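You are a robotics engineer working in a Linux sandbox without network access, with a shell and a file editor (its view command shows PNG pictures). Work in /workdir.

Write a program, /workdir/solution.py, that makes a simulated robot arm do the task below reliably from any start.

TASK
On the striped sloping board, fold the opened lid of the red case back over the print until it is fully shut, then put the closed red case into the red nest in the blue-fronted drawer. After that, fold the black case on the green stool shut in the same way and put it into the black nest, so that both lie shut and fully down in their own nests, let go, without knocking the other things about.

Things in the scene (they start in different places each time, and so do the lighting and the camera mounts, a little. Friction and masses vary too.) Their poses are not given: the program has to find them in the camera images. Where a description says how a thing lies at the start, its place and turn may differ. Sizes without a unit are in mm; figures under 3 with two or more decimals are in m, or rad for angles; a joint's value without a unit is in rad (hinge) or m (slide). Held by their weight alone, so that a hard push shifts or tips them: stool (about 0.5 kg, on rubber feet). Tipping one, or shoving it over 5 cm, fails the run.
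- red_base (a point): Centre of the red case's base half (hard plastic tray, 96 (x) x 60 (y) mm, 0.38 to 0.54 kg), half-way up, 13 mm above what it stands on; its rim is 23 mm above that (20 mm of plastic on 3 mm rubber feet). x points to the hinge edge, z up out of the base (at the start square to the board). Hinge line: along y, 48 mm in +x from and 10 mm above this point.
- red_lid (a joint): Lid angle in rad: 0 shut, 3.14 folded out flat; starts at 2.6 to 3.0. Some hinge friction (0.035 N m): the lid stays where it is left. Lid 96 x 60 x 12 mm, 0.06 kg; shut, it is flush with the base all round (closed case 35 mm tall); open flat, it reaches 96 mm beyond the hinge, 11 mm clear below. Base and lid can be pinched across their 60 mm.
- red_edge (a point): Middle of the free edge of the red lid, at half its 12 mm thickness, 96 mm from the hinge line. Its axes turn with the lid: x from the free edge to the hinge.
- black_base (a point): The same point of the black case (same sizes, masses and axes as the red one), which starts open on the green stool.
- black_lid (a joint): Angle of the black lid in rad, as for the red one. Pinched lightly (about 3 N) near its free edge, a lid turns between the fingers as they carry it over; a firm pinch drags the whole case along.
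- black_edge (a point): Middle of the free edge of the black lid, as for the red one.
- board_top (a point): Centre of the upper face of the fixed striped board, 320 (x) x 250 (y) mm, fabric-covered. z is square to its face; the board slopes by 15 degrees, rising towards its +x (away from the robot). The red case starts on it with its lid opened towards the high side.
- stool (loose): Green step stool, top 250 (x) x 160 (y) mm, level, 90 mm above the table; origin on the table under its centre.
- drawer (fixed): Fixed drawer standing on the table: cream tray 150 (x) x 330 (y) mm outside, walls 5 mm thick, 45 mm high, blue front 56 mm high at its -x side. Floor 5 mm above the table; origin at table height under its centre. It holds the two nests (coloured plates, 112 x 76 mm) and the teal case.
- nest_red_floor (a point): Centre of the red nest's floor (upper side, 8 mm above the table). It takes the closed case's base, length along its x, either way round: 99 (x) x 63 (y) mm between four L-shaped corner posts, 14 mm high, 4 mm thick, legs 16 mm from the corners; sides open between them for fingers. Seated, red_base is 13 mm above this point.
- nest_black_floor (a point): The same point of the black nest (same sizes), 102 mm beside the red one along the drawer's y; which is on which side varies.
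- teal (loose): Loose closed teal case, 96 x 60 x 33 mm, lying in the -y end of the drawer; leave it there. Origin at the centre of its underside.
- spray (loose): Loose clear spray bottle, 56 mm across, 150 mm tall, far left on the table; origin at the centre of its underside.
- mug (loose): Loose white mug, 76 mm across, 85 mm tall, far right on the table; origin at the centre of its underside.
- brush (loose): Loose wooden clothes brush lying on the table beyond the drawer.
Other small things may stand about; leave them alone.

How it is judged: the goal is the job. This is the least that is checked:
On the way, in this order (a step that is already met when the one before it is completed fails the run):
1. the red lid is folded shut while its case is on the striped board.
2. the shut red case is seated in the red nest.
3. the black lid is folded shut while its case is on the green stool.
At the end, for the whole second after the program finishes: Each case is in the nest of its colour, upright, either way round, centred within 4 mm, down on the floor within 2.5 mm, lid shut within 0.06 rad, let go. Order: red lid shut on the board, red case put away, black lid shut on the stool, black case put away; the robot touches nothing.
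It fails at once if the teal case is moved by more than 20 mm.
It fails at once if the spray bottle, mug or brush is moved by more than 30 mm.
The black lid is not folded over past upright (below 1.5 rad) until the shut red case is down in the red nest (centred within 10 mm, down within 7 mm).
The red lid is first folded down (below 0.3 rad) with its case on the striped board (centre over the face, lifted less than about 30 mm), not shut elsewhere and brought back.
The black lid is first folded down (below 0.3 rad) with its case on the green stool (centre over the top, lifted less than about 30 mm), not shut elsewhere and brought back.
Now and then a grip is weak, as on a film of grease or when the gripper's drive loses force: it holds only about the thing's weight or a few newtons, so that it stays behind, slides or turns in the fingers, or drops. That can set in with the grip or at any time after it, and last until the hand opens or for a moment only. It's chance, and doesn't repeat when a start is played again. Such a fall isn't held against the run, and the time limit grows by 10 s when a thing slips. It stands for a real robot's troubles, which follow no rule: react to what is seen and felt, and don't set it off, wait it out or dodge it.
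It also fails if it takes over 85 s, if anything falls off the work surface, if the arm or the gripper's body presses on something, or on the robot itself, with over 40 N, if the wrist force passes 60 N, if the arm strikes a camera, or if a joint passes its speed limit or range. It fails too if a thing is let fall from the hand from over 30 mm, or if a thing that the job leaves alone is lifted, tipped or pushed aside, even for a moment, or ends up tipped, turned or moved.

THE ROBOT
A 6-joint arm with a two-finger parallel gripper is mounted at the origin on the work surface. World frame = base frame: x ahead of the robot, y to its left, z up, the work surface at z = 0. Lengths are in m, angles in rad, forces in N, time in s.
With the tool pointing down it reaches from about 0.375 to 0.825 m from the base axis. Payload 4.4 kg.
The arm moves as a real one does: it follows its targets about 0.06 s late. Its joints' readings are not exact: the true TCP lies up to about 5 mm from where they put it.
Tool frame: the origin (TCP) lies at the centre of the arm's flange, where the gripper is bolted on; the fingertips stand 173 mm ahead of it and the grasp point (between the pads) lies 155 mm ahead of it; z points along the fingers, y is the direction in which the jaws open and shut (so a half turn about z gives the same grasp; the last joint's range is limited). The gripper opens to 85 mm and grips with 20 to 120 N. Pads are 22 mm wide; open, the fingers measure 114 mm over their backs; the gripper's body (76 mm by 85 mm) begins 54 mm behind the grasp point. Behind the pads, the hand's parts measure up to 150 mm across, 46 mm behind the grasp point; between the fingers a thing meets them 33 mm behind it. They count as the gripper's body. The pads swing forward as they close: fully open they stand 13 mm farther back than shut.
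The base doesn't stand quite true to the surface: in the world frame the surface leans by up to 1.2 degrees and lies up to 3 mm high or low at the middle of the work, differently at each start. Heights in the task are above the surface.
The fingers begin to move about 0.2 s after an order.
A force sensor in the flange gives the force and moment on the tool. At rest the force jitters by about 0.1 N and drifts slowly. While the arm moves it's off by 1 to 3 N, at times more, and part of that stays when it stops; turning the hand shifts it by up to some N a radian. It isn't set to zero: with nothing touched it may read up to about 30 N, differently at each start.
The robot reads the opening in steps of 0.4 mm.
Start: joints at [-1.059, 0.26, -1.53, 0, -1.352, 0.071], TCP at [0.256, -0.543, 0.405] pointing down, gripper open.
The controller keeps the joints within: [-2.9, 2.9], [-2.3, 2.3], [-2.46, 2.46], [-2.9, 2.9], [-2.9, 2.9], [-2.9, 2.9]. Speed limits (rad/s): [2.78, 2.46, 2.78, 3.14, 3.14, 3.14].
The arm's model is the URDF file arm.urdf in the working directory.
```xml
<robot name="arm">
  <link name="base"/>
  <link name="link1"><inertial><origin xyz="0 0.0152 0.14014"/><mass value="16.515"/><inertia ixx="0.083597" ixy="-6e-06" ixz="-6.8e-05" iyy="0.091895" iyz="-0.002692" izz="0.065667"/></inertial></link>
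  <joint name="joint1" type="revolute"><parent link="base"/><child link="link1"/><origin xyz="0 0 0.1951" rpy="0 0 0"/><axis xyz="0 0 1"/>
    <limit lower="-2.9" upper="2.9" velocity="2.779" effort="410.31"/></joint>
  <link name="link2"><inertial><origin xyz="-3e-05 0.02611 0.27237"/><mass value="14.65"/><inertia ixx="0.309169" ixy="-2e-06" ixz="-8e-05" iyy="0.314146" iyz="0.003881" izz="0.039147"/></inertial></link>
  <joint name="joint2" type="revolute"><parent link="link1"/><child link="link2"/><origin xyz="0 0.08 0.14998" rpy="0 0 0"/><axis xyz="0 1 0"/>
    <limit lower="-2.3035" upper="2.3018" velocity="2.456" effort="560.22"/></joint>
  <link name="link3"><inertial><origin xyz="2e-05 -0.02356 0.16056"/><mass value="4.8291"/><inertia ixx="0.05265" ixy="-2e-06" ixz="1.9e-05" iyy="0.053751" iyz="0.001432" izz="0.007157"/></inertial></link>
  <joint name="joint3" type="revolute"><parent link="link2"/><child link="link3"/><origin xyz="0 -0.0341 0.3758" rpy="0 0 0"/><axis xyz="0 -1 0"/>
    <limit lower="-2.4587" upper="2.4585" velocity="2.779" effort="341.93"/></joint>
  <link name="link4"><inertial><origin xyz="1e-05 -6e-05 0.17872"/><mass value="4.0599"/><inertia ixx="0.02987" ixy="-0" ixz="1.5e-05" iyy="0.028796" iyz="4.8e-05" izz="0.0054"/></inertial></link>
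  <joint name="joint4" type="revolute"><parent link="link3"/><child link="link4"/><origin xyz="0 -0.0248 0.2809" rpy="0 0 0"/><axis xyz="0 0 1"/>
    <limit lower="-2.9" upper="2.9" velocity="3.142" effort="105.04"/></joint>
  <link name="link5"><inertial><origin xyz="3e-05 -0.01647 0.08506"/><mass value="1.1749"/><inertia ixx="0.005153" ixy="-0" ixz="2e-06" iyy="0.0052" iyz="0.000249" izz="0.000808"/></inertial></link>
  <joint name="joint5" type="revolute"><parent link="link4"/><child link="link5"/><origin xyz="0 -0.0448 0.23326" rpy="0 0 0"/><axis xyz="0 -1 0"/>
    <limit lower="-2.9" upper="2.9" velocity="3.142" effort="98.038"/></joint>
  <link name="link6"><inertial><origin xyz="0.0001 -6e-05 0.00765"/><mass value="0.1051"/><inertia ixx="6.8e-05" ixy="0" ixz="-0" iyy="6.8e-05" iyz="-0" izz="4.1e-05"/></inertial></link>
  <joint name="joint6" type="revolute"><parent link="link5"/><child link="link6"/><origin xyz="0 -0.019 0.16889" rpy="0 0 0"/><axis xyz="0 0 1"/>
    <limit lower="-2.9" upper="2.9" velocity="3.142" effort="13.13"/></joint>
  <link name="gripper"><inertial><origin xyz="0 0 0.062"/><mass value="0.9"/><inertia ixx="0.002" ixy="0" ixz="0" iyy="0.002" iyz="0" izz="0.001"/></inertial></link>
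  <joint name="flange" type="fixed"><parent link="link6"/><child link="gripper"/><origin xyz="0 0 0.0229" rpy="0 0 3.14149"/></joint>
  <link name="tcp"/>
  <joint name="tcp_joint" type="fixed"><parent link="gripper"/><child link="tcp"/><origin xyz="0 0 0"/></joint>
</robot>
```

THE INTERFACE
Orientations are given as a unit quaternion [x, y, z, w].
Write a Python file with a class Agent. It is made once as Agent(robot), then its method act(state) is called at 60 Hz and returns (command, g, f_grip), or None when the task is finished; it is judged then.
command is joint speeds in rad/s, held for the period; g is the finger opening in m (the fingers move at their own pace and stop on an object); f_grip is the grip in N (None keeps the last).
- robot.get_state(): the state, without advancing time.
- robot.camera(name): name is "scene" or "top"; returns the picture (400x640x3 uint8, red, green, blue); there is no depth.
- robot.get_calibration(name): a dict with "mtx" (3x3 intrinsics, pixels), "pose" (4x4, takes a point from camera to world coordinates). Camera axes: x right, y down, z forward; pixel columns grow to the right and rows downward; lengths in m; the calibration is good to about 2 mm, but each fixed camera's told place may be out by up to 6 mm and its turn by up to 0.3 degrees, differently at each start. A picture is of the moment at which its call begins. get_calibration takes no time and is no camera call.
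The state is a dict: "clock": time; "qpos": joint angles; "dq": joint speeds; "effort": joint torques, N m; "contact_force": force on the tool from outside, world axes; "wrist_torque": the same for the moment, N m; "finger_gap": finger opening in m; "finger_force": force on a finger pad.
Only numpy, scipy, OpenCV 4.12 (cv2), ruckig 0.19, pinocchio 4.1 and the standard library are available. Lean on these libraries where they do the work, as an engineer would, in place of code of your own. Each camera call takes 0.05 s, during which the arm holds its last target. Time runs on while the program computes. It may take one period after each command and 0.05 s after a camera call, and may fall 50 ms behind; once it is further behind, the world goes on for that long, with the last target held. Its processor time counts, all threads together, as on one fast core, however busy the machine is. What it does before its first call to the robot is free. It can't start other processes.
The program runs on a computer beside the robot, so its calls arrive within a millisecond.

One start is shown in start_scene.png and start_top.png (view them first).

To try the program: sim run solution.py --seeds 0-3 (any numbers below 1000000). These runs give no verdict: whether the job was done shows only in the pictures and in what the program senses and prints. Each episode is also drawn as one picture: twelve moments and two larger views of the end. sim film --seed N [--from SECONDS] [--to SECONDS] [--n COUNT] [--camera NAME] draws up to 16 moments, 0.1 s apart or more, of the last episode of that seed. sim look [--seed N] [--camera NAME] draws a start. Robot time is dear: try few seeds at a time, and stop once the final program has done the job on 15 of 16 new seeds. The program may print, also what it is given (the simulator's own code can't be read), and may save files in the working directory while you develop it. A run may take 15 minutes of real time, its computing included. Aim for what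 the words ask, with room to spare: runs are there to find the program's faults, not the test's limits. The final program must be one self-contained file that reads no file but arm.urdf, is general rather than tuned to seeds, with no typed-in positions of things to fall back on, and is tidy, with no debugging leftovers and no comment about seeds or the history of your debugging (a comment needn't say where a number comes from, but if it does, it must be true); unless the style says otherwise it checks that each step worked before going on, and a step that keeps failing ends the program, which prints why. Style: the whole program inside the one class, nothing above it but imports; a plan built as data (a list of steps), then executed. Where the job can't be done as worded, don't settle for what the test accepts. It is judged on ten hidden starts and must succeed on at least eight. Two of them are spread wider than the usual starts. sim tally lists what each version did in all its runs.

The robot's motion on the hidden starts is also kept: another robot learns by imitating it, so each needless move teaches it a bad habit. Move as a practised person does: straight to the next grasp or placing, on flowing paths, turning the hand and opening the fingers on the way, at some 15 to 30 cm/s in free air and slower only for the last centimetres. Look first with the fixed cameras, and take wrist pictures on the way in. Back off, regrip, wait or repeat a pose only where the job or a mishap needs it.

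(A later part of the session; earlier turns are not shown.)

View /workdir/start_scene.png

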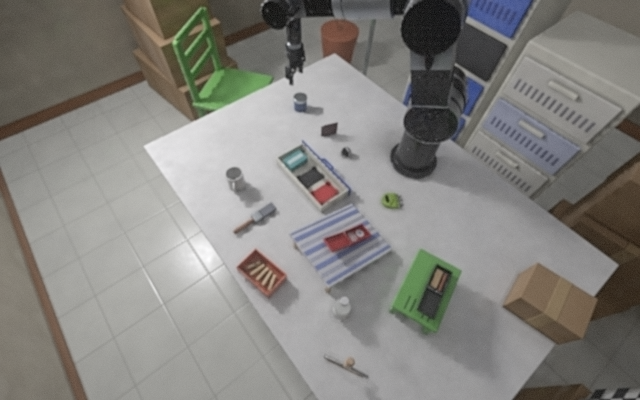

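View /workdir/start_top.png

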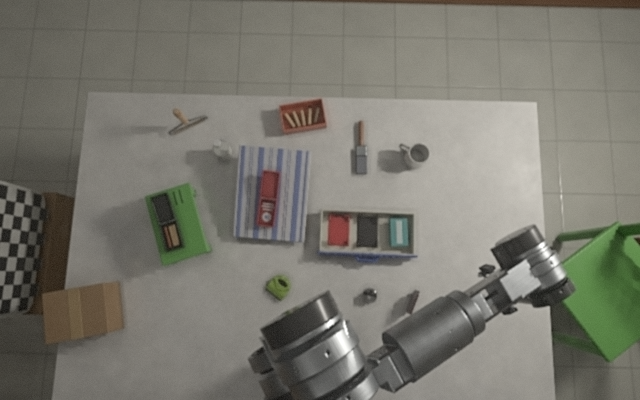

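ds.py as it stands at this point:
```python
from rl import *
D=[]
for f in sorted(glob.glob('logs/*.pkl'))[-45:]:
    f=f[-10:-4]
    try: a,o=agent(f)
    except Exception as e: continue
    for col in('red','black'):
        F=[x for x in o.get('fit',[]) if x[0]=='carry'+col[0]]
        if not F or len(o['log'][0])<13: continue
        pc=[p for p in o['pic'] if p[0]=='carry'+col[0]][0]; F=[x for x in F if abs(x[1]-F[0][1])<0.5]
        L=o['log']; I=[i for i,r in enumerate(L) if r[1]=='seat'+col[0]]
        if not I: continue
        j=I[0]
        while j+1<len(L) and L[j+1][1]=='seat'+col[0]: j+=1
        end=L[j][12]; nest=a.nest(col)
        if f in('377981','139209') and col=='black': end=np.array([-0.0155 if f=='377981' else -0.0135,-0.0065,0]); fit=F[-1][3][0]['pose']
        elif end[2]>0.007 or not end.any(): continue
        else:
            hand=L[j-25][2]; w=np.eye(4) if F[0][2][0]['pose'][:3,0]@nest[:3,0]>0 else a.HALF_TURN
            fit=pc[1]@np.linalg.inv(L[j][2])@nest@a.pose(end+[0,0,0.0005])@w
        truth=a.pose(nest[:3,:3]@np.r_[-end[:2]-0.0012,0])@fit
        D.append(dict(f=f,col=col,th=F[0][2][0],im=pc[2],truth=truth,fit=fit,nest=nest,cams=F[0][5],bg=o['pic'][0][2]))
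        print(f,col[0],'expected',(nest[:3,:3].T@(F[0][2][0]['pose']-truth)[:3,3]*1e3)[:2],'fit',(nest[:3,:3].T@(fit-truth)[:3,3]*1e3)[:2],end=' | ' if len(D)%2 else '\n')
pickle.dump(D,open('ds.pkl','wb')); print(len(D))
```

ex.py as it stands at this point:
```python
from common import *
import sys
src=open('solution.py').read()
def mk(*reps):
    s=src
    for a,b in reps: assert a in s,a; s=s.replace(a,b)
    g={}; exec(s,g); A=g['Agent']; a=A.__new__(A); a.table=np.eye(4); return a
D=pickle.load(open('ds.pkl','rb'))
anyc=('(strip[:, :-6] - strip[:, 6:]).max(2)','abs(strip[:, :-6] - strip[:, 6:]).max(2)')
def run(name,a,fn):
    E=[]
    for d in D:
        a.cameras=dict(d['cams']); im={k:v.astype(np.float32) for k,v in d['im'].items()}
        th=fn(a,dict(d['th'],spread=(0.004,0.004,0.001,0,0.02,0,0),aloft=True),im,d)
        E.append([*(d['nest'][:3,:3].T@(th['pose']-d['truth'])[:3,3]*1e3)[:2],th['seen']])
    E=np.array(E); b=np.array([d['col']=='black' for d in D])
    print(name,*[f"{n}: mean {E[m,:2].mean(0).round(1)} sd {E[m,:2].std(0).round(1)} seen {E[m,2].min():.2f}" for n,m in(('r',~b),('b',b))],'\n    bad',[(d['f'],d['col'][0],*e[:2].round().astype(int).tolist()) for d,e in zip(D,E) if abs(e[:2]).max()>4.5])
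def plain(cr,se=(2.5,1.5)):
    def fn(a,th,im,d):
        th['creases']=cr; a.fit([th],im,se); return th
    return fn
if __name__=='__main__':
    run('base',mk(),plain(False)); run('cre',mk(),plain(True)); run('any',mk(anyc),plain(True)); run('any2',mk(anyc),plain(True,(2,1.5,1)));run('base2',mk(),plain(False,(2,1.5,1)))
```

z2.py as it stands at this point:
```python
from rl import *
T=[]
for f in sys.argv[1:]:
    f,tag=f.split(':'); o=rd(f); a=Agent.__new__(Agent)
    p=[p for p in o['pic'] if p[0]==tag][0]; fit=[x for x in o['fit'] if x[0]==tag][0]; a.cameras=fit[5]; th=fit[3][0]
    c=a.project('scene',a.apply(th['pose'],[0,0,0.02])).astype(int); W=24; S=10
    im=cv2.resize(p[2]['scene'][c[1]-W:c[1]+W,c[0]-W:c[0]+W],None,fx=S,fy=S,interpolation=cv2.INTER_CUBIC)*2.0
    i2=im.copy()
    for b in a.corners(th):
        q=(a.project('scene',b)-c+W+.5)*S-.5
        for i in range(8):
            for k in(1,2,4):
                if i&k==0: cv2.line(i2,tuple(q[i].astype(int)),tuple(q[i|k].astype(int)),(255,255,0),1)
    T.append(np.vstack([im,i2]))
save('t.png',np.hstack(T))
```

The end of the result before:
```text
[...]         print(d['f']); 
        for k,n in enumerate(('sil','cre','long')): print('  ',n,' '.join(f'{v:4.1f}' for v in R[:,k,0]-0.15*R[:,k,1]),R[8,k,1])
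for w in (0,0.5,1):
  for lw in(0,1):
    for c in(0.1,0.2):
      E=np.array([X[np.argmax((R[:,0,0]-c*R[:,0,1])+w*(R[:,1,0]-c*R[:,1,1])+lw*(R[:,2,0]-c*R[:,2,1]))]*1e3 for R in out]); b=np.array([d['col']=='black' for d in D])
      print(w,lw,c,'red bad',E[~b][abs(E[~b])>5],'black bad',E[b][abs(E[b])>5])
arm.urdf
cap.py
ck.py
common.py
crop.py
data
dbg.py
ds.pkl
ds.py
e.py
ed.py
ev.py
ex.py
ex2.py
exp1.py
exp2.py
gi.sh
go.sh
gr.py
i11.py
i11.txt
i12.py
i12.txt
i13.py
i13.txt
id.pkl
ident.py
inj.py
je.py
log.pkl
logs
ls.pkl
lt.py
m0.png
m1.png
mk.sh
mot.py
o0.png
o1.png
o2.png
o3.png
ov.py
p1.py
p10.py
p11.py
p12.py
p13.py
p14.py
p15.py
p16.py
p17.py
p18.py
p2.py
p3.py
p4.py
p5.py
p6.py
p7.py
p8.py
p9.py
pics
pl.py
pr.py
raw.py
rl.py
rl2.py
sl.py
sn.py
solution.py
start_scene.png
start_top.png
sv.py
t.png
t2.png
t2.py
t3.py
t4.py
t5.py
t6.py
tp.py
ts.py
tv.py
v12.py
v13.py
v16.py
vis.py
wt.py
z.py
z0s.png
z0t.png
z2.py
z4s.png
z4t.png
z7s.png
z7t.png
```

```bash
cd /workdir && sed -n 677,697p solution.py; sed -n 900,1041p solution.py; cat rl.py common.py
```

```bash
cd /workdir && sim tally | tail -30; python ds.py
```

```text
    def case_boxes(self, colour):
        """A model's box is (colour, or None if it only hides others; on the lid?; low corner; high corner)."""
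        x, y = self.LENGTH / 2, self.WIDTH / 2
        return [(colour, False, (-x, -y, self.FEET), (x, y, self.RIM)),
                (colour, True, (-2 * x, -y, 0), (0, y, self.LID))]

    def drawer_boxes(self):
        boxes = [(None, False, (0.070, -0.165, 0), (0.075, 0.165, 0.045)),
                 (None, False, (-0.080, -0.165, 0), (-0.070, 0.165, 0.056)),
                 (None, False, (-0.075, 0.160, 0), (0.075, 0.165, 0.045))]
        floor, top = self.NEST_FLOOR, self.NEST_FLOOR + self.POST
        for colour, y in self.nest_y.items():
            boxes.append((colour, False, (-0.056, y - 0.038, 0.005), (0.056, y + 0.038, floor)))
            for sx, sy in itertools.product((-1, 1), repeat=2):
                a, b = (sx * 0.0335, y + sy * 0.0155, floor), (sx * 0.0535, y + sy * 0.0355, top)
                boxes.append((None, False, np.minimum(a, b), np.maximum(a, b)))
        return boxes

    def arm_boxes(self):
        """(frame, low corner, high corner) of boxes around the hand and arm, where the cameras would put them."""
        shift = self.pose(-self.offset)
        case.update(max(options, key=lambda option: option[0])[1])

    # ------------------------------------------------------------------ fitting models to pictures

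    def outline(self, thing, name):
        """Points on the outline of a thing's coloured boxes that the camera has a clear view of, as arrays by name.

        With "creases", the edges between the top of its lid and the sides below count too.
        """
        camera = self.cameras[name][1]
        eye, frames, edges = camera[:3, 3], self.frames(thing), []
        for index, (colour, on_lid, *ends) in enumerate(thing["boxes"]):
            frame, ends = frames[on_lid], np.array(ends)
            local_eye = (eye - frame[:3, 3]) @ frame[:3, :3]
            facing = np.array([local_eye < ends[0], local_eye > ends[1]])
            for axis, i, j in itertools.product(range(3), (0, 1), (0, 1)) if colour else ():
                a, b = (axis + 1) % 3, (axis + 2) % 3
                steps = np.arange(ends[0, axis] + 0.006, ends[1, axis] - 0.0055, 0.004)
                faces = [face for face in ((i, a), (j, b)) if facing[face]]
                on_top = on_lid and (1, 2) in faces
                crease = len(faces) == 2 and on_top and thing.get("creases", False)
                if not len(steps) or not (len(faces) == 1 or crease):
                    continue
                local = np.empty((len(steps), 3))
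                local[:, axis], local[:, a], local[:, b] = steps, ends[i, a], ends[j, b]
                world = self.apply(frame, local)
                out = np.cross(world[0] - eye, frame[:3, axis])
                middle = np.r_[ends.mean(0)[:2], ends[1, 2]] if crease else ends.mean(0)
                out *= np.sign(out @ (world[0] - self.apply(frame, middle))) / np.linalg.norm(out)
                normal = camera[:3, :2].T @ out
                shared = {"out": out, "normal": normal / np.linalg.norm(normal), "on_lid": on_lid, "box": index,
                          "red": colour == "red", "glossy": colour == "black" and on_top, "crease": crease}
                edges.append({"local": local, "world": world,
                              **{key: np.repeat([value], len(steps), 0) for key, value in shared.items()}})
        points = {key: np.concatenate([edge[key] for edge in edges]) for key in edges[0]}

        outside, inside = (points["world"] + margin * points["out"] - eye for margin in (0.004, -0.003))
        clear, behind = np.ones(len(outside), bool), np.where(points["crease"], 1, 1e9)
        for index, (colour, on_lid, *ends) in enumerate(thing["boxes"]):
            for rays in (outside,) if colour else (outside, inside):
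                clear &= self.entry(eye, rays, frames[on_lid], *ends) > np.where(points["box"] == index, 0, behind)
        for box in thing.get("covers", ()):
            clear &= (self.entry(eye, outside, *box) > 1) & (self.entry(eye, inside, *box) > 1)
        for box in thing.get("backdrops", ()):
            clear &= self.entry(eye, outside, *box) > behind
        return {key: value[clear] for key, value in points.items()}

    @staticmethod
    def entry(eye, rays, frame, low, high):
        """At what multiple of its length each ray from the eye enters a box; infinite if it misses."""
        t = (np.array([low, high])[:, None] - (eye - frame[:3, 3]) @ frame[:3, :3]) / (rays @ frame[:3, :3])
        enters, leaves = t.min(0).max(1), t.max(0).min(1)
        return np.where(enters <= leaves, enters, np.inf)

    def find_edges(self, thing, name, image, search):
        """The outline's points, with whether an edge is "found" within search pixels and the "line" it lies on."""
        points = self.outline(thing, name)
        if not len(points["box"]):
            return {**points, "found": np.zeros(0, bool), "line": np.zeros(0), "close": np.zeros(0, bool),
                    "support": np.zeros(0)}
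        pixels, normal = self.project(name, points["world"]), points["normal"]
        steps = np.arange(-search - 1, search + 1.01, 0.25)
        strip = self.sample(image, pixels[:, None] + steps[:, None] * normal[:, None])
        r, g, b = np.moveaxis(strip, -1, 0)
        # A shade that rises from the thing to its surroundings. Lightness helps on red only away from its shadow.
        aloft, red = thing.get("aloft", False), points["red"][:, None]
        shade = np.where(red, 1.3 * g - 0.7 * r if aloft else g - r,
                         np.maximum(r, g) + 1.5 * np.maximum(g - np.maximum(r, b), 0))
        # Glare can reverse that rise, so there any change of colour counts.
        glare = np.where(points["glossy"], 0.6, 0.3 * aloft)[:, None]
        change = np.maximum(shade[:, 6:] - shade[:, :-6], glare * np.linalg.norm(strip[:, 6:] - strip[:, :-6], axis=2))
        lighter = g[:, 6:] - g[:, :-6]
        change = np.where(points["crease"][:, None], (strip[:, :-6] - strip[:, 6:]).max(2), change)
        merit = change / np.where(red, 60.0, 10.0 + np.minimum(shade[:, :-6], shade[:, 6:]))
        merit[:, 1:-1] *= (change[:, 1:-1] >= change[:, :-2]) & (change[:, 1:-1] > change[:, 2:])
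        merit *= np.exp(-0.5 * (steps[3:-3] / search) ** 2)
        rows, k = np.arange(len(merit)), 1 + merit[:, 1:-1].argmax(1)
        before, peak, after = (change[rows, k + d] for d in (-1, 0, 1))
        offset = steps[3 + k] + 0.125 * (before - after) / np.minimum(before - 2 * peak + after, -1e-6)
        # Blur shifts an edge towards its darker side.
        offset += np.where(points["red"], 0.3 if aloft else 0.1, 0.45) * np.clip(lighter[rows, k] / 25, -1, 1)
        found = merit[rows, k] > 0.12
        return {**points, "found": found, "line": (pixels * normal).sum(1) + offset,
                "close": found & (abs(offset) < 0.8), "support": np.minimum(merit[rows, k], 0.5)}

    def measure(self, colour, images, guesses, spread, searches, lid=0.0, creases=False):
        """Refine the best of some guesses at a case's pose, ignoring edges that are hidden or lie against its nest."""
        case, y = self.cases[colour], self.nest_y[colour]
        fixtures = [(self.drawer["pose"], low, high) for _, _, low, high in self.drawer["boxes"]]
        nest = [(frame, low, high) for frame, low, high in fixtures[3:] if abs((low[1] + high[1]) / 2 - y) < 0.04]
        case.update(lid=lid, spread=spread, creases=creases, aloft=self.held is not None,
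                    covers=self.arm_boxes() + fixtures[:3], backdrops=nest)

        def agreement(pose):
            views = [self.find_edges({**case, "pose": pose}, name, image, 2) for name, image in images.items()]
            support = np.concatenate([points["support"] for points in views])
            return support.sum() / max(len(support), 12)

        case["pose"] = max(guesses, key=agreement) if len(guesses) > 1 else guesses[0]
        self.fit([case], images, searches)

    def fit(self, things, images, searches, calibrate=False):
        """Move the things until their outlines lie on the pictures' edges; "seen" is the share that then does.

        A thing's "spread" says how far its place, turn and lid angle may be out (0: not at all). With calibrate,
        the cameras' poses and the table's height and lean are refined too, within their tolerances.
        """
        told, table, from_table = dict(self.cameras), self.table, np.linalg.inv(self.table)
        starts = [(from_table @ thing["pose"], thing["lid"]) for thing in things]
        camera_spread = [0.003] * 3 + [0.0022] * 3
        spread = np.concatenate([np.r_[camera_spread, camera_spread, 0, 0, 0.002, 0.01, 0.01, 0] * calibrate]
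                                + [thing["spread"] for thing in things])

        def place(deviations):
            x = np.zeros(len(spread))
            x[spread > 0] = deviations * spread[spread > 0]
            for name, change in zip(self.CAMERAS, x[:12].reshape(2, 2, 3)):
                self.cameras[name] = told[name][0], told[name][1] @ self.pose(*change)
            self.table = table @ self.pose(x[12:15], x[15:18])
            for thing, (start, lid), change in zip(things, starts, x[18:].reshape(-1, 7)):
                thing.update(pose=self.table @ start @ self.pose(change[:3], change[3:6]), lid=lid + change[6])

        def misfit(deviations, edges, scale):
            place(deviations)
            errors = []
            for thing, views in zip(things, edges):
                body, lid = self.frames(thing)
                for name, p in views.items():
                    world = np.where(p["on_lid"][:, None], self.apply(lid, p["local"]), self.apply(body, p["local"]))
                    errors.append(((self.project(name, world) * p["normal"]).sum(1) - p["line"])[p["found"]])
            errors = np.concatenate(errors)
            return np.r_[errors / (1 + (errors / scale) ** 2) ** 0.25 / 0.7, deviations]

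        deviations = np.zeros(np.count_nonzero(spread))
        for search in searches:
            edges = [{name: self.find_edges(thing, name, image, search) for name, image in images.items()}
                     for thing in things]
            deviations = least_squares(misfit, deviations, args=(edges, search / 4), max_nfev=4, ftol=0.01).x
            place(deviations)
        for thing, views in zip(things, edges):
            close = np.concatenate([points["close"] for points in views.values()])
            thing["seen"] = close.sum() / max(len(close), 12)
# offline relocation test on logged pictures: log tag colour
import sys,time,copy
from common import *
from solution import Agent
np.set_printoptions(precision=1,suppress=True,linewidth=200)
def agent(f):
    o=rd(f); p0=o['pic'][0]
    class R:
        def camera(s,n): return p0[2][n]
        def get_calibration(s,n): return dict(mtx=p0[4][n][0],pose=p0[4][n][1])
        def get_state(s): return p0[3]['state']
    a=Agent(R()); a.survey(); return a,o
def tile(a,th,im,S=4,W=40):
    o=[]
    for n in a.CAMERAS:
        c=a.project(n,a.apply(th['pose'],[0,0,0.02])).astype(int)
        pad=cv2.copyMakeBorder(im[n],W,W,W,W,0)
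        cr=cv2.resize(pad[c[1]:c[1]+2*W,c[0]:c[0]+2*W],None,fx=S,fy=S,interpolation=cv2.INTER_CUBIC)*1.2
        e=a.find_edges(th,n,im[n].astype(np.float32),1.5)
        for p,ok in zip((a.project(n,e['world'])-c+W+0.5)*S-0.5,e['close']): cv2.circle(cr,tuple(np.round(p).astype(int)),1,(255,255,0) if ok else (0,0,255),-1)
        o.append(cr)
    return np.vstack(o)
if __name__=='__main__':
  T=[]
  for spec in sys.argv[1:]:
    f,tag,col=spec.split(':'); a,o=agent(f)
    for p in [p for p in o['pic'] if p[0]==tag]:
        a.state=p[3]['state']
        prev=[r for r in o['log'] if r[0]<p[3]['t'] and r[1]!=tag]
        if tag.startswith('check'): a.cases[col]['pose']=a.nest(col)
        elif prev: a.cases[col]['pose']=a.pose(prev[-1][2][:3,3])
        t=time.process_time(); a.relocate(col,{k:v.astype(np.float32) for k,v in p[2].items()},a.cases[col]['pose'][:2,3]); t=time.process_time()-t
        c=a.cases[col]; print(spec,f"{t:.1f}s seen {c['seen']:.2f} lid {c['lid']:.2f}",c['pose'][:3,3]*1e3,'start',a.starts[col]['pose'][:3,3]*1e3,round(a.starts[col]['lid'],2),'tilt',np.degrees(c['pose'][:2,2]),'nest',(np.linalg.inv(a.nest(col))@c['pose'])[:3,3]*1e3,a.seated(col))
        T.append(tile(a,c,p[2]))
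  while len(T)>6 and len(T)%6: T.append(T[0]*0)
  save('t.png',np.vstack([np.hstack(T[i:i+6]) for i in range(0,len(T),6)]))
import numpy as np, cv2, pickle, glob
def load():
    return [pickle.load(open(f,'rb')) for f in sorted(glob.glob('data/c*.pkl'))]
def proj(cal,P):
    T=np.linalg.inv(cal['pose']); p=P@T[:3,:3].T+T[:3,3]; u=p@cal['mtx'].T; return u[...,:2]/u[...,2:]
def ortho(img,cal,x0,x1,y0,y1,z,res):
    X,Y=np.meshgrid(np.arange(x1,x0,-res),np.arange(y1,y0,-res),indexing='ij')
    uv=proj(cal,np.stack([X,Y,0*X+z],-1)).astype(np.float32)
    return cv2.remap(img,uv[...,0],uv[...,1],cv2.INTER_CUBIC)
def save(n,im): cv2.imwrite(n,np.clip(im,0,255).astype(np.uint8)[...,::-1])
def rd(f):
    if isinstance(f,int) or f.lstrip('-').isdigit(): f=sorted(glob.glob('logs/*.pkl'))[int(f)]
    o={'log':[],'pic':[]}
    with open(f,'rb') as h:
        while 1:
            try: k,v=pickle.load(h)
            except Exception: break
            o.setdefault(k,[]).append(v)
    return o
def find(f):
    f=str(f)
    return sorted(glob.glob('logs/*.pkl'))[int(f)] if f.startswith('-') else glob.glob(f'logs/*{f}.pkl')[0]
_rd=rd
def rd(f): return _rd(find(f))
```

```text
versions 1-17: 61 runs
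version 18, i12.py: 1 runs, on seeds 12; peak wrist force 24 N, highest fall 0 mm, largest shift of a thing to be left alone 0 mm
version 19, i13.py: 1 runs, on seeds 13; peak wrist force 21 N, highest fall 0 mm, largest shift of a thing to be left alone 0 mm
version 20, i11.py: 1 runs, on seeds 11; peak wrist force 26 N, highest fall 1 mm, largest shift of a thing to be left alone 0 mm
version 21, i12.py: 1 runs, on seeds 12; peak wrist force 24 N, highest fall 65 mm, largest shift of a thing to be left alone 0 mm
version 22, solution.py: 4 runs, on seeds 101-104; peak wrist force 49 N, highest fall 1 mm, largest shift of a thing to be left alone 0 mm
version 23, e.py: 1 runs, on seeds 101; peak wrist force 24 N, highest fall 0 mm, largest shift of a thing to be left alone 0 mm
version 24, e.py: 4 runs, on seeds 105-108; peak wrist force 27 N, highest fall 0 mm, largest shift of a thing to be left alone 0 mm
version 25, solution.py: 4 runs, on seeds 201-204; peak wrist force 44 N, highest fall 1 mm, largest shift of a thing to be left alone 0 mm
version 26, e.py: 3 runs, on seeds 202-204; peak wrist force 54 N, highest fall 2 mm, largest shift of a thing to be left alone 0 mm
version 27, e.py: 3 runs, on seeds 202-204; peak wrist force 48 N, highest fall 7 mm, largest shift of a thing to be left alone 0 mm
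version 28, e.py: 7 runs, on seeds 202,205-207,301-302,308; peak wrist force 29 N, highest fall 1 mm, largest shift of a thing to be left alone 0 mm
version 29, solution.py as it stands: 8 runs, on seeds 301-308; peak wrist force 32 N, highest fall 4 mm, largest shift of a thing to be left alone 0 mm
963946 r expected [-3.6 -0.6] fit [-0.4 -3.9] | 963946 b expected [ 4.5 -2.4] fit [ 1.9 -3.6]
377776 r expected [-3.4  1.2] fit [-1.5 -0.3] | 753170 r expected [-1.5 -1.8] fit [-3.3 -1.9]
753170 b expected [ 0.5 -4.6] fit [-0.8 -1.9] | 818313 r expected [-3.6  1. ] fit [-1.   0.2]
818313 b expected [-1.2  2. ] fit [-3.  -1.2] | 581051 r expected [-4.  -0.2] fit [0.9 2.9]
581051 b expected [0.7 4.3] fit [2.7 1.4] | 885604 r expected [-3.   2.3] fit [0.8 1.8]
885604 b expected [-1.2  8.1] fit [ 0.1 -0.4] | 689600 r expected [ 0.9 -0.7] fit [-0.1 -1.3]
689600 b expected [ 1.8 -0.1] fit [ 0.4 -2.1] | 530262 r expected [-0.7 -2. ] fit [ 2.4 -1.4]
530262 b expected [-0.  -2.2] fit [-1.6 -1.7] | 253118 r expected [-3.5 -1.1] fit [-0.1  0. ]
253118 b expected [-5.9 -1.3] fit [-6.9 -4. ] | 732102 r expected [-5.5  0.4] fit [-1.3  1.3]
732102 b expected [ 3.9 -0.4] fit [-0.   0.1] | 686433 r expected [-3.8 -1.1] fit [-1.7  0.3]
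686433 b expected [4. 2.] fit [-0.1 -1.3] | 580255 r expected [-1.1 -0.7] fit [ 2.5 -1.6]
580255 b expected [ 0.1 -2.5] fit [-1.6 -1.6] | 771491 r expected [-2.7 -1.2] fit [ 0.4 -1. ]
771491 b expected [ 7.5 -7.5] fit [ 1.5 -1.3] | 054805 r expected [-2.4 -0.6] fit [-0.4  1.1]
054805 b expected [-11.3   8.7] fit [1.1 4.7] | 956846 r expected [0.2 2. ] fit [1.8 0.3]
956846 b expected [-0.4 -1.7] fit [-0.2 -0. ] | 594811 r expected [-2.6 -1.3] fit [-0.1  0.7]
594811 b expected [1.  3.6] fit [-0.  -1.2] | 778198 r expected [0.6 0.9] fit [2.  0.4]
778198 b expected [-0.6 -1.7] fit [-1.6 -1.5] | 016954 r expected [-1.2  0.4] fit [1.4 1.8]
016954 b expected [ 4.7 -1.7] fit [0.5 1.4] | 202453 r expected [-3.4 -0.1] fit [-1.9 -0.4]
202453 b expected [ 3.3 -2. ] fit [0.8 1.4] | 476046 r expected [-1.7  1.3] fit [0.4 1. ]
476046 b expected [1.8 1.9] fit [-0.2 -0.2] | 599359 r expected [-3.5 -3.7] fit [-0.6 -2.9]
599359 b expected [7.2 2.6] fit [2.1 0.7] | 930908 r expected [-2.8 -0. ] fit [-0.5 -0.1]
930908 b expected [ 0.2 -1.1] fit [-3.7 -0.4] | 314539 r expected [-3.5  0.3] fit [-1.   0.6]
314539 b expected [-2.7  3.1] fit [-4.2  1.4] | 352485 r expected [-8.7 -3.5] fit [-1.4 -2.5]
352485 b expected [6.8 2.8] fit [ 0.6 -0.2] | 466918 r expected [-3.9 -0.1] fit [-2.6 -0.8]
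466918 b expected [-16.4  -2. ] fit [-0.1  1.2] | 916395 r expected [ 9.3 -2.5] fit [ 2.2 -0.5]
916395 b expected [ 2.7 -4.7] fit [ 0.3 -2.5] | 784062 r expected [-5.5 -0.4] fit [-4.7 -1. ]
784062 b expected [9.3 7.3] fit [1.2 1.8] | 830204 r expected [-2.3 -0.4] fit [-0.2 -0.1]
830204 b expected [-1.5 -0.8] fit [0.5 0.8] | 400518 r expected [-2.1 -0.9] fit [ 2.1 -0.4]
400518 b expected [0.8 0.5] fit [ 2.1 -0.1] | 994302 r expected [-2.   0.6] fit [0.9 1.5]
994302 b expected [-3.9 -1.7] fit [1.2 2.4] | 139209 r expected [-4.3  0.4] fit [-2.2 -1.1]
139209 b expected [-3.9 -5.7] fit [-12.3  -5.3] | 827291 r expected [-4.9  0.7] fit [-0.6  0.1]
995964 r expected [-2.7  0.8] fit [-0.2  0.7] | 995964 b expected [-1.5  3.4] fit [-5.1  1.8]
621023 r expected [-4.4  0.8] fit [-2.3  0.2] | 621023 b expected [ 7.2 -5.4] fit [-0.5  1.4]
377981 r expected [-4.5 -0.4] fit [ 2.  -1.4] | 377981 b expected [-3.9 -4.8] fit [-14.3  -5.3]
640724 r expected [-2.4 -0. ] fit [-0.5  0.6] | 640724 b expected [-1.6  3.4] fit [-2.4  1.9]
897141 r expected [-5.1  0.3] fit [-2.7 -1. ] | 897141 b expected [-2.2 -1. ] fit [-4.5  1.3]
188741 r expected [-3.1 -0.1] fit [-0.4 -0.4] | 188741 b expected [-1.2 -5.1] fit [-1.3  2.3]
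187378 r expected [-0.8 -1.9] fit [-1.5 -2.2] | 187378 b expected [ 1.6 -2.5] fit [-1.8 -0.1]
169151 r expected [-5.8 -3.1] fit [-0.5 -2.3] | 169151 b expected [-0.1  5.7] fit [1.6 0.1]
372386 r expected [-4.4  1.8] fit [-0.3  0.3] | 372386 b expected [-2.6  0.5] fit [-5.8  0.3]
126141 r expected [-5.1  0.2] fit [-4.6 -0.5] | 126141 b expected [-1.2  1.3] fit [-1.2  2.8]
766763 r expected [-1.2 -0.6] fit [-0.8 -0. ] | 766763 b expected [-0.9 -2.3] fit [-1.  -0.2]
84
```

```bash
cd /workdir && cat > ex3.py <<'E'
from ex import *
D[:]=[d for d in D if (d['f'],d['col']) not in(('054805','black'),('466918','black'),('253118','black'))]
def run2(name,a,fn):
    E=[]
    for d in D:
        a.cameras=dict(d['cams']); im={k:v.astype(np.float32) for k,v in d['im'].items()}
        th=fn(a,dict(d['th'],spread=(0.004,0.004,0.001,0,0.02,0,0),aloft=True),im,d)
        E.append([*(d['nest'][:3,:3].T@(th['pose']-d['truth'])[:3,3]*1e3)[:2],th['seen']])
    E=np.array(E); b=np.array([d['col']=='black' for d in D]); h=np.array([d['truth'][:3,0]@d['nest'][:3,0]>0 for d in D])
    print(name)
    for n,m in(('r hinge',~b&h),('r free',~b&~h),('b hinge',b&h),('b free',b&~h)):
        if m.any(): print('   ',n,m.sum(),E[m,:2].mean(0).round(1),E[m,:2].std(0).round(1),'x',np.sort(E[m,0]).round().astype(int),'seen',E[m,2].min().round(2))
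if __name__=='__main__':
    run2('base',mk(),plain(False))
    run2('nohinge',mk(('if not len(steps) or not (len(faces) == 1 or crease):','if not len(steps) or not (len(faces) == 1 or crease) or (thing.get("aloft") and (1, 0) in faces):')),plain(False))
    run2('nohingebase',mk(('if not len(steps) or not (len(faces) == 1 or crease):','if not len(steps) or not (len(faces) == 1 or crease) or (thing.get("aloft") and (1, 0) in faces and axis==2):')),plain(False))
    run2('cre',mk(),plain(True))
    for d in D[:6]: print(np.linalg.inv(d['nest'])@d['cams']['scene'][1][:,3])
E
python ex3.py; python z2.py 139209:carryb 377981:carryb 372386:carryb 126141:carryr
```

View /workdir/t.png

```text
base
    r hinge 43 [-0.7 -0.1] [2.1 1.4] x [-8 -5 -5 -4 -3 -3 -3 -3 -2 -2 -2 -2 -1 -1 -1 -1 -1 -1 -1 -1  0  0  0  0
  0  0  0  0  0  0  0  0  1  1  1  1  1  1  2  2  2  2  2] seen 0.61
    b hinge 18 [-1.3 -0.4] [2.3 1.9] x [-5 -5 -4 -4 -3 -2 -2 -2 -1 -1 -1  0  0  1  1  2  2  3] seen 0.55
    b free 20 [ 0.1 -0.8] [1.7 2. ] x [-2 -2 -2 -2 -2 -1 -1  0  0  0  0  1  1  1  1  2  2  2  3  3] seen 0.51
nohinge
    r hinge 43 [ 0.4 -0.1] [1.6 1.3] x [-3 -3 -3 -2 -2 -2 -1 -1 -1 -1  0  0  0  0  0  0  0  0  0  0  1  1  1  1
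  1  1  1  1  1  1  1  2  2  2  2  2  2  2  3  3  3  3  3] seen 0.59
    b hinge 18 [ 0.8 -0.6] [3.4 1.9] x [-4 -4 -3 -3 -2 -2 -2 -1  0  1  1  2  3  4  4  5  7  7] seen 0.57
    b free 20 [-0.2 -1. ] [1.7 1.9] x [-4 -3 -2 -2 -2 -2 -1 -1 -1  0  0  1  1  1  1  1  1  2  2  2] seen 0.65
nohingebase
    r hinge 43 [-0.5 -0.2] [2.  1.4] x [-8 -5 -4 -3 -2 -2 -2 -2 -2 -2 -2 -2 -2 -1 -1 -1 -1 -1 -1  0  0  0  0  0
  0  0  0  0  0  1  1  1  1  1  1  1  2  2  2  2  2  2  2] seen 0.61
    b hinge 18 [-1.2 -0.6] [3.2 1.9] x [-10  -7  -4  -3  -3  -2  -2  -1   0   0   0   0   1   1   1   2   3   4] seen 0.54
    b free 20 [-0.1 -1. ] [1.6 1.9] x [-4 -2 -2 -2 -2 -1 -1 -1 -1  0  0  0  1  1  1  1  2  2  2  2] seen 0.65
cre
    r hinge 43 [-0.5 -0. ] [1.9 1.4] x [-6 -4 -4 -4 -3 -2 -2 -2 -2 -2 -2 -1 -1 -1 -1 -1 -1 -1 -1 -1 -1 -1  0  0
  0  0  0  0  0  0  0  0  1  1  1  1  2  2  2  2  2  3  3] seen 0.53
    b hinge 18 [-1.8 -0.4] [2.7 1.7] x [-9 -5 -5 -4 -4 -2 -2 -2 -2 -2 -1 -1  0  1  1  1  2  2] seen 0.46
    b free 20 [-0. -1.] [1.5 2. ] x [-2 -2 -2 -2 -1 -1 -1 -1 -1  0  0  0  1  1  1  2  2  2  2  2] seen 0.42
[0.36986252 0.75597266 1.18349417 1.        ]
[0.36986252 0.85797266 1.18349417 1.        ]
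[0.4964017  0.61781944 1.19312261 1.        ]
[0.35576214 0.62672145 1.14734544 1.        ]
[0.35576214 0.72872145 1.14734544 1.        ]
[0.49638456 0.61789383 1.19301081 1.        ]
```

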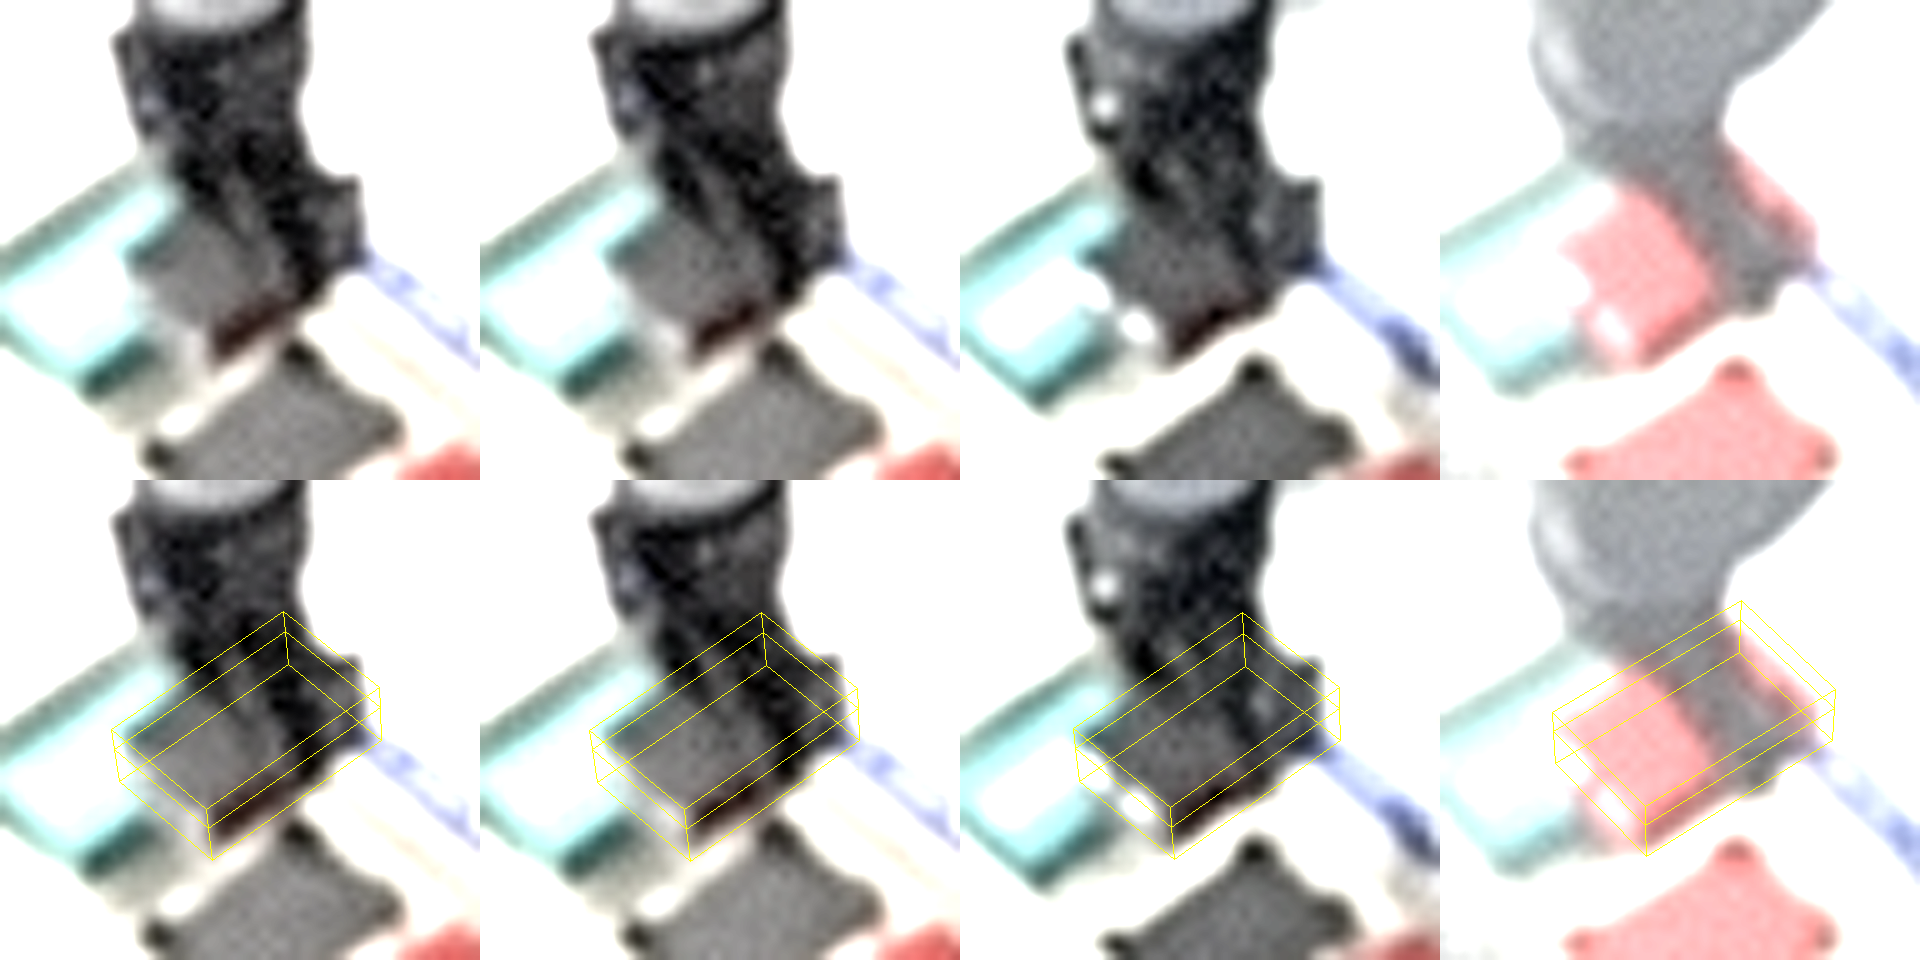

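```bash
cd /workdir && cat > ex4.py <<'E'
from ex3 import *
np.set_printoptions(linewidth=250)
A='if not len(steps) or not (len(faces) == 1 or crease):'
nh=(A,'if not len(steps) or not (len(faces) == 1 or crease) or (thing.get("aloft") and faces == [(1, 0)]):')
C='crease = len(faces) == 2 and on_top and thing.get("creases", False)'
hc=(C,'crease = len(faces) == 2 and on_top and (thing.get("creases", False) or (1,0) in faces)')
ec=(C,'crease = len(faces) == 2 and on_top and (thing.get("creases", False) or axis==1)')
run2('nh+hc',mk(nh,hc),plain(False))
run2('nh+hc any',mk(nh,hc,anyc),plain(False))
run2('nh+ec any',mk(nh,ec,anyc),plain(False))
run2('nh+all any',mk(nh,anyc),plain(True))
run2('nh 3',mk(nh),plain(False,(3,2,1.5)))
run2('nh+hc any 3',mk(nh,hc,anyc),plain(False,(3,2,1.5)))
E
python ex4.py
```

```text
nh+hc
    r hinge 43 [ 0.4 -0.2] [1.9 1.3] x [-4 -4 -3 -3 -2 -2 -2 -1 -1 -1 -1 -1  0  0  0  0  0  0  0  1  1  1  1  1  1  1  1  1  1  1  1  2  2  2  2  3  3  3  3  3  3  3  4] seen 0.5
    b hinge 18 [ 0.1 -0.6] [5.1 2. ] x [-7 -7 -6 -4 -4 -4 -3 -2 -2  1  1  2  4  4  4  7  8 10] seen 0.33
    b free 20 [-0.2 -1. ] [1.7 1.9] x [-4 -3 -2 -2 -2 -2 -1 -1 -1  0  0  1  1  1  1  1  1  2  2  2] seen 0.54
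nh+hc any
    r hinge 43 [ 1.1 -0.2] [1.5 1.3] x [-3 -2 -1 -1 -1 -1 -1 -1 -1  0  0  1  1  1  1  1  1  1  1  1  1  1  1  1  1  1  2  2  2  2  2  2  3  3  3  3  3  3  3  3  3  4  4] seen 0.52
    b hinge 18 [ 3.9 -0.7] [3.1 1.9] x [ 0  1  2  2  2  2  2  2  3  4  4  4  4  5  6  7 10 12] seen 0.36
    b free 20 [-0.3 -1. ] [1.5 1.9] x [-3 -2 -2 -2 -2 -2 -2 -1 -1 -1  0  0  0  1  1  1  1  2  2  2] seen 0.64
nh+ec any
    r hinge 43 [ 0.8 -0.2] [1.5 1.3] x [-3 -3 -2 -2 -1 -1 -1 -1  0  0  0  0  0  0  0  0  1  1  1  1  1  1  1  1  1  1  1  1  1  1  2  2  2  2  2  2  2  2  3  3  3  3  4] seen 0.55
    b hinge 18 [ 3.8 -0.7] [3.1 1.9] x [ 0  1  1  2  2  2  2  2  3  3  4  4  4  4  6  7 10 12] seen 0.36
    b free 20 [ 0.6 -0.9] [2.2 1.9] x [-3 -2 -1 -1 -1 -1 -1  0  0  0  0  1  1  1  2  2  2  2  5  6] seen 0.33
nh+all any
    r hinge 43 [0.7 0. ] [1.5 1.3] x [-3 -2 -2 -2 -1 -1 -1 -1  0  0  0  0  0  0  0  0  0  1  1  1  1  1  1  1  1  1  1  1  1  2  2  2  2  2  2  2  2  2  2  2  3  3  3] seen 0.6
    b hinge 18 [ 3.7 -0.5] [3.2 1.7] x [-1  0  1  1  2  2  2  2  3  3  4  4  4  4  6  7 10 12] seen 0.57
    b free 20 [ 0.5 -1. ] [2.1 1.9] x [-2 -2 -1 -1 -1 -1 -1  0  0  0  0  1  1  1  2  2  2  2  5  6] seen 0.2
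nh 3
    r hinge 43 [ 0.7 -0.1] [1.5 1.3] x [-3 -3 -2 -2 -1 -1 -1  0  0  0  0  0  0  0  0  0  1  1  1  1  1  1  1  1  1  1  1  1  1  2  2  2  2  2  2  2  2  3  3  3  3  3  3] seen 0.7
    b hinge 18 [ 0.9 -0.6] [3.4 1.9] x [-4 -4 -3 -3 -2 -2 -2 -1  1  1  2  2  3  4  4  5  7  7] seen 0.64
    b free 20 [-1.  -0.9] [2.7 1.9] x [-9 -6 -4 -3 -2 -2 -2 -1 -1 -1  0  0  0  1  1  1  1  1  2  2] seen 0.59
nh+hc any 3
    r hinge 43 [ 1.5 -0. ] [1.6 1.2] x [-3 -2 -1 -1  0  0  0  0  0  0  1  1  1  1  1  1  1  1  1  1  1  1  1  1  2  2  2  2  2  2  3  3  3  3  3  3  3  3  3  4  4  5  5] seen 0.64
    b hinge 18 [ 4.5 -0.8] [3.2 1.9] x [ 0  1  2  2  2  2  2  3  3  5  5  5  6  6  6  8 10 13] seen 0.52
    b free 20 [-0.9 -1. ] [2.4 1.9] x [-9 -3 -2 -2 -2 -2 -2 -2 -1 -1 -1  0  0  0  1  1  1  1  2  2] seen 0.59
```

```bash
cd /workdir && cat > ex5.py <<'E'
from ex3 import *
np.set_printoptions(linewidth=250)
a=mk(); a.held=1
for d in D:
    if d['col']!='black': continue
    a.cameras=dict(d['cams']); im={k:v.astype(np.float32) for k,v in d['im'].items()}
    base=dict(d['th'],spread=(0.004,0.004,0.001,0,0.02,0,0),aloft=True,creases=False)
    th=dict(base); a.fit([th],im,(2.5,1.5))
    def ag(p):
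        s=np.concatenate([a.find_edges({**base,'pose':p},n,i,2)['support'] for n,i in im.items()]); return s.sum()/max(len(s),12)
    t2=dict(base,pose=max([base['pose']@a.pose((x,0,0)) for x in np.arange(-0.016,0.017,0.004)],key=ag)); a.fit([t2],im,(2.5,1.5))
    e=lambda t:(d['nest'][:3,:3].T@(t['pose']-d['truth'])[:3,3]*1e3)[:2].round()
    print(d['f'],'H' if d['truth'][:3,0]@d['nest'][:3,0]>0 else 'F',e(base),e(th),round(th['seen'],2),'multi',e(t2),round(t2['seen'],2))
E
python ex5.py; cat ck.py
```

```text
963946 H [ 5. -2.] [ 3. -0.] 0.59 multi [ 1. -1.] 0.48
753170 H [ 0. -5.] [ 1. -1.] 0.73 multi [ 1. -1.] 0.76
818313 H [-1.  2.] [-2. -2.] 0.66 multi [-2. -2.] 0.66
581051 H [1. 4.] [2. 0.] 0.79 multi [3. 0.] 0.77
885604 F [-1.  8.] [1. 2.] 0.72 multi [-11.   3.] 0.8
689600 H [ 2. -0.] [ 1. -1.] 0.67 multi [ 1. -1.] 0.67
530262 F [-0. -2.] [-2. -3.] 0.7 multi [-3. -4.] 0.72
732102 F [ 4. -0.] [-0.  0.] 0.73 multi [-12.  -2.] 0.5
686433 F [4. 2.] [-0. -2.] 0.51 multi [-1. -3.] 0.58
580255 F [ 0. -2.] [-2. -3.] 0.79 multi [-3. -4.] 0.75
771491 F [ 8. -8.] [ 1. -2.] 0.61 multi [-2. -3.] 0.64
956846 F [-0. -2.] [ 0. -1.] 0.78 multi [ 0. -1.] 0.78
594811 F [1. 4.] [-2. -3.] 0.6 multi [-9. -3.] 0.55
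778198 F [-1. -2.] [-2. -3.] 0.77 multi [-3. -3.] 0.75
016954 F [ 5. -2.] [1. 2.] 0.84 multi [-12.   0.] 0.54
202453 F [ 3. -2.] [ 2. -1.] 0.64 multi [ 2. -1.] 0.64
476046 H [2. 2.] [-1. -0.] 0.9 multi [-1. -0.] 0.9
599359 H [7. 3.] [ 2. -1.] 0.9 multi [ 1. -1.] 0.9
930908 F [ 0. -1.] [-1. -2.] 0.79 multi [-1. -2.] 0.79
314539 H [-3.  3.] [-4.  2.] 0.9 multi [-4.  2.] 0.9
352485 H [7. 3.] [-0. -2.] 0.94 multi [-1. -2.] 0.91
916395 F [ 3. -5.] [ 3. -5.] 0.67 multi [ 3. -5.] 0.67
784062 F [9. 7.] [2. 1.] 0.74 multi [0. 0.] 0.71
830204 F [-2. -1.] [0. 1.] 0.81 multi [0. 1.] 0.81
400518 F [1. 1.] [2. 0.] 0.94 multi [2. 0.] 0.94
994302 F [-4. -2.] [-1. -1.] 0.64 multi [1. 1.] 0.78
139209 H [-4. -6.] [-3. -4.] 0.55 multi [-12.  -5.] 0.88
995964 H [-2.  3.] [-5.  3.] 0.68 multi [-9.  2.] 0.73
621023 F [ 7. -5.] [3. 0.] 0.65 multi [ 1. -1.] 0.74
377981 H [-4. -5.] [-2. -4.] 0.72 multi [-14.  -5.] 0.85
640724 H [-2.  3.] [-2.  3.] 0.77 multi [-9.  2.] 0.65
897141 H [-2. -1.] [-4.  1.] 0.76 multi [-13.   0.] 0.71
188741 F [-1. -5.] [-2.  1.] 0.8 multi [-2.  1.] 0.8
187378 H [ 2. -3.] [-1. -2.] 0.68 multi [-6. -2.] 0.77
169151 F [-0.  6.] [ 1. -0.] 0.91 multi [ 1. -0.] 0.91
372386 H [-3.  1.] [-5. -1.] 0.63 multi [-16.  -1.] 0.83
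126141 H [-1.  1.] [-1.  1.] 0.64 multi [-18.   3.] 0.5
766763 H [-1. -2.] [-0. -1.] 0.83 multi [0. 0.] 0.73
from rl import *
import os
fs=sorted(glob.glob('logs/*.pkl'))[-14:]
T=[]
for f in fs:
    f=f[-10:-4]; a,o=agent(f)
    for p in o['pic']:
        if not (p[0].startswith('check') or (p[0].startswith('take') and f in('689600','581051') ) or (f=='253118' and p[3]['t']>39)): continue
        col='red' if p[0][-1]=='r' else 'black'
        a.state=p[3]['state']; im={k:v.astype(np.float32) for k,v in p[2].items()}
        fit=[x for x in o['fit'] if x[0]==p[0]][0][3][0]
        nest=a.nest(col); w=np.eye(4) if fit['pose'][:3,0]@nest[:3,0]>0 else a.HALF_TURN
        c=a.cases[col]; c['pose']=fit['pose']; c['felt_down']=True; a.look_in_nest(col,im)
        print(f,p[0][:5],col[0],f"{a.ratio:.2f} seen {c['seen']:.2f} lid {c['lid']:5.2f} {(np.linalg.inv(nest)@c['pose'])[:3,3]*1e3}",a.seated(col))
```

```bash
cd /workdir && sed -i "s/^a=mk(); a.held=1/A='if not len(steps) or not (len(faces) == 1 or crease):'\na=mk((A,A[:-1]+' or (thing.get(\"aloft\") and faces == [(1, 0)]):'))/" ex5.py && python ex5.py; sed -i "s/:-14\]/-24:]/; s/\[-14:\]/[-30:]/; s/{a.ratio:.2f} //" ck.py; python ck.py | grep ' b '
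```

```text
963946 H [ 5. -2.] [ 5. -1.] 0.57 multi [-3. -1.] 0.62
753170 H [ 0. -5.] [ 0. -1.] 0.62 multi [-4. -1.] 0.58
818313 H [-1.  2.] [ 4. -2.] 0.85 multi [ 6. -2.] 1.0
581051 H [1. 4.] [ 4. -0.] 0.92 multi [ 5. -0.] 0.96
885604 F [-1.  8.] [1. 2.] 0.72 multi [-11.   3.] 0.8
689600 H [ 2. -0.] [ 1. -0.] 0.81 multi [ 6. -1.] 1.0
530262 F [-0. -2.] [-2. -3.] 0.7 multi [-3. -4.] 0.72
732102 F [ 4. -0.] [-2.  0.] 0.83 multi [-4. -0.] 0.85
686433 F [4. 2.] [-1. -3.] 0.75 multi [-1. -3.] 0.76
580255 F [ 0. -2.] [-2. -3.] 0.79 multi [-3. -4.] 0.75
771491 F [ 8. -8.] [ 1. -2.] 0.65 multi [-3. -3.] 0.61
956846 F [-0. -2.] [ 0. -1.] 0.78 multi [ 0. -1.] 0.78
594811 F [1. 4.] [-3. -3.] 0.74 multi [-9. -3.] 0.67
778198 F [-1. -2.] [-2. -3.] 0.77 multi [-3. -3.] 0.75
016954 F [ 5. -2.] [1. 2.] 0.78 multi [0. 2.] 0.82
202453 F [ 3. -2.] [ 2. -1.] 0.77 multi [ 1. -2.] 0.81
476046 H [2. 2.] [ 2. -1.] 1.0 multi [-2. -1.] 1.0
599359 H [7. 3.] [ 7. -1.] 0.88 multi [-1. -1.] 1.0
930908 F [ 0. -1.] [-1. -1.] 0.71 multi [-1. -1.] 0.78
314539 H [-3.  3.] [-3.  1.] 1.0 multi [-3.  1.] 1.0
352485 H [7. 3.] [ 7. -2.] 0.93 multi [-1. -2.] 1.0
916395 F [ 3. -5.] [ 1. -5.] 0.65 multi [ 0. -5.] 0.68
784062 F [9. 7.] [2. 1.] 0.74 multi [0. 0.] 0.71
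830204 F [-2. -1.] [0. 1.] 0.81 multi [0. 1.] 0.81
400518 F [1. 1.] [ 1. -0.] 1.0 multi [ 1. -0.] 1.0
994302 F [-4. -2.] [-1. -0.] 0.78 multi [-13.  -3.] 0.76
139209 H [-4. -6.] [-4. -4.] 1.0 multi [-4. -4.] 1.0
995964 H [-2.  3.] [-2.  3.] 1.0 multi [-2.  3.] 1.0
621023 F [ 7. -5.] [ 2. -0.] 0.77 multi [ 1. -1.] 0.9
377981 H [-4. -5.] [-4. -4.] 1.0 multi [-4. -4.] 1.0
640724 H [-2.  3.] [-2.  3.] 1.0 multi [-2.  3.] 1.0
897141 H [-2. -1.] [-2.  1.] 1.0 multi [-2.  1.] 1.0
188741 F [-1. -5.] [-4.  1.] 0.85 multi [-15.  -2.] 0.72
187378 H [ 2. -3.] [ 3. -2.] 0.95 multi [ 0. -2.] 0.95
169151 F [-0.  6.] [ 1. -1.] 0.91 multi [ 1. -1.] 0.91
372386 H [-3.  1.] [-3. -1.] 1.0 multi [-3. -1.] 1.0
126141 H [-1.  1.] [1. 1.] 1.0 multi [-19.   3.] 0.79
766763 H [-1. -2.] [-1. -2.] 0.69 multi [-1. -2.] 0.69
956846 check b seen 0.81 lid -0.01 [ 0.5 -1.   0.7] True
594811 check b seen 0.73 lid  0.01 [-1.3 -6.5 -0.7] True
778198 check b seen 0.74 lid -0.01 [ 0.5 -0.4  0.2] True
016954 check b seen 0.79 lid -0.01 [ 0.7 -0.9 -0.4] True
202453 check b seen 0.57 lid  0.01 [-1.  -1.8  1.1] True
476046 check b seen 0.67 lid -0.00 [-0.7  0.1 -0. ] True
599359 check b seen 0.75 lid  0.00 [-1.9 -1.   2.2] True
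930908 check b seen 0.64 lid  0.02 [-1.5 -2.6  1.9] True
314539 check b seen 0.66 lid -0.00 [-1.3  0.3  0.4] True
352485 check b seen 0.77 lid -0.01 [-1.8 -1.2  2.5] True
466918 check b seen 0.72 lid  0.02 [-0.7 -1.2  0.7] True
916395 check b seen 0.92 lid -0.00 [ 0.1 -0.6  0.2] True
784062 check b seen 0.78 lid  0.02 [-0.3 -0.3 -0.1] True
830204 check b seen 0.80 lid  0.01 [ 1.  -1.3  0.2] True
400518 check b seen 0.77 lid  0.01 [-0.1 -2.7 -4.6] True
994302 check b seen 0.77 lid -0.03 [-2.8 -5.3 -5. ] True
139209 check b seen 0.88 lid -0.01 [ 2.2 -0.4 -0.7] True
995964 check b seen 0.94 lid  0.05 [0.7 0.2 0.5] True
621023 check b seen 0.86 lid -0.00 [-1.  -0.5  0.9] True
640724 check b seen 0.93 lid  0.04 [ 1.  -0.2  0.5] True
897141 check b seen 0.84 lid  0.05 [ 0.8  1.1 -0.3] True
188741 check b seen 0.86 lid -0.05 [-0.9 -0.9  1.8] True
187378 check b seen 0.67 lid  0.02 [ 1.8  3.  -0.5] True
169151 check b seen 0.67 lid  0.02 [ 0.3 -1.6  1.2] True
372386 check b seen 0.77 lid  0.04 [ 0.6  2.7 -1. ] True
126141 check b seen 0.65 lid  0.02 [ 0.6 -1.  -4.1] True
766763 check b seen 0.80 lid -0.02 [-1.  -0.5  0. ] True
```

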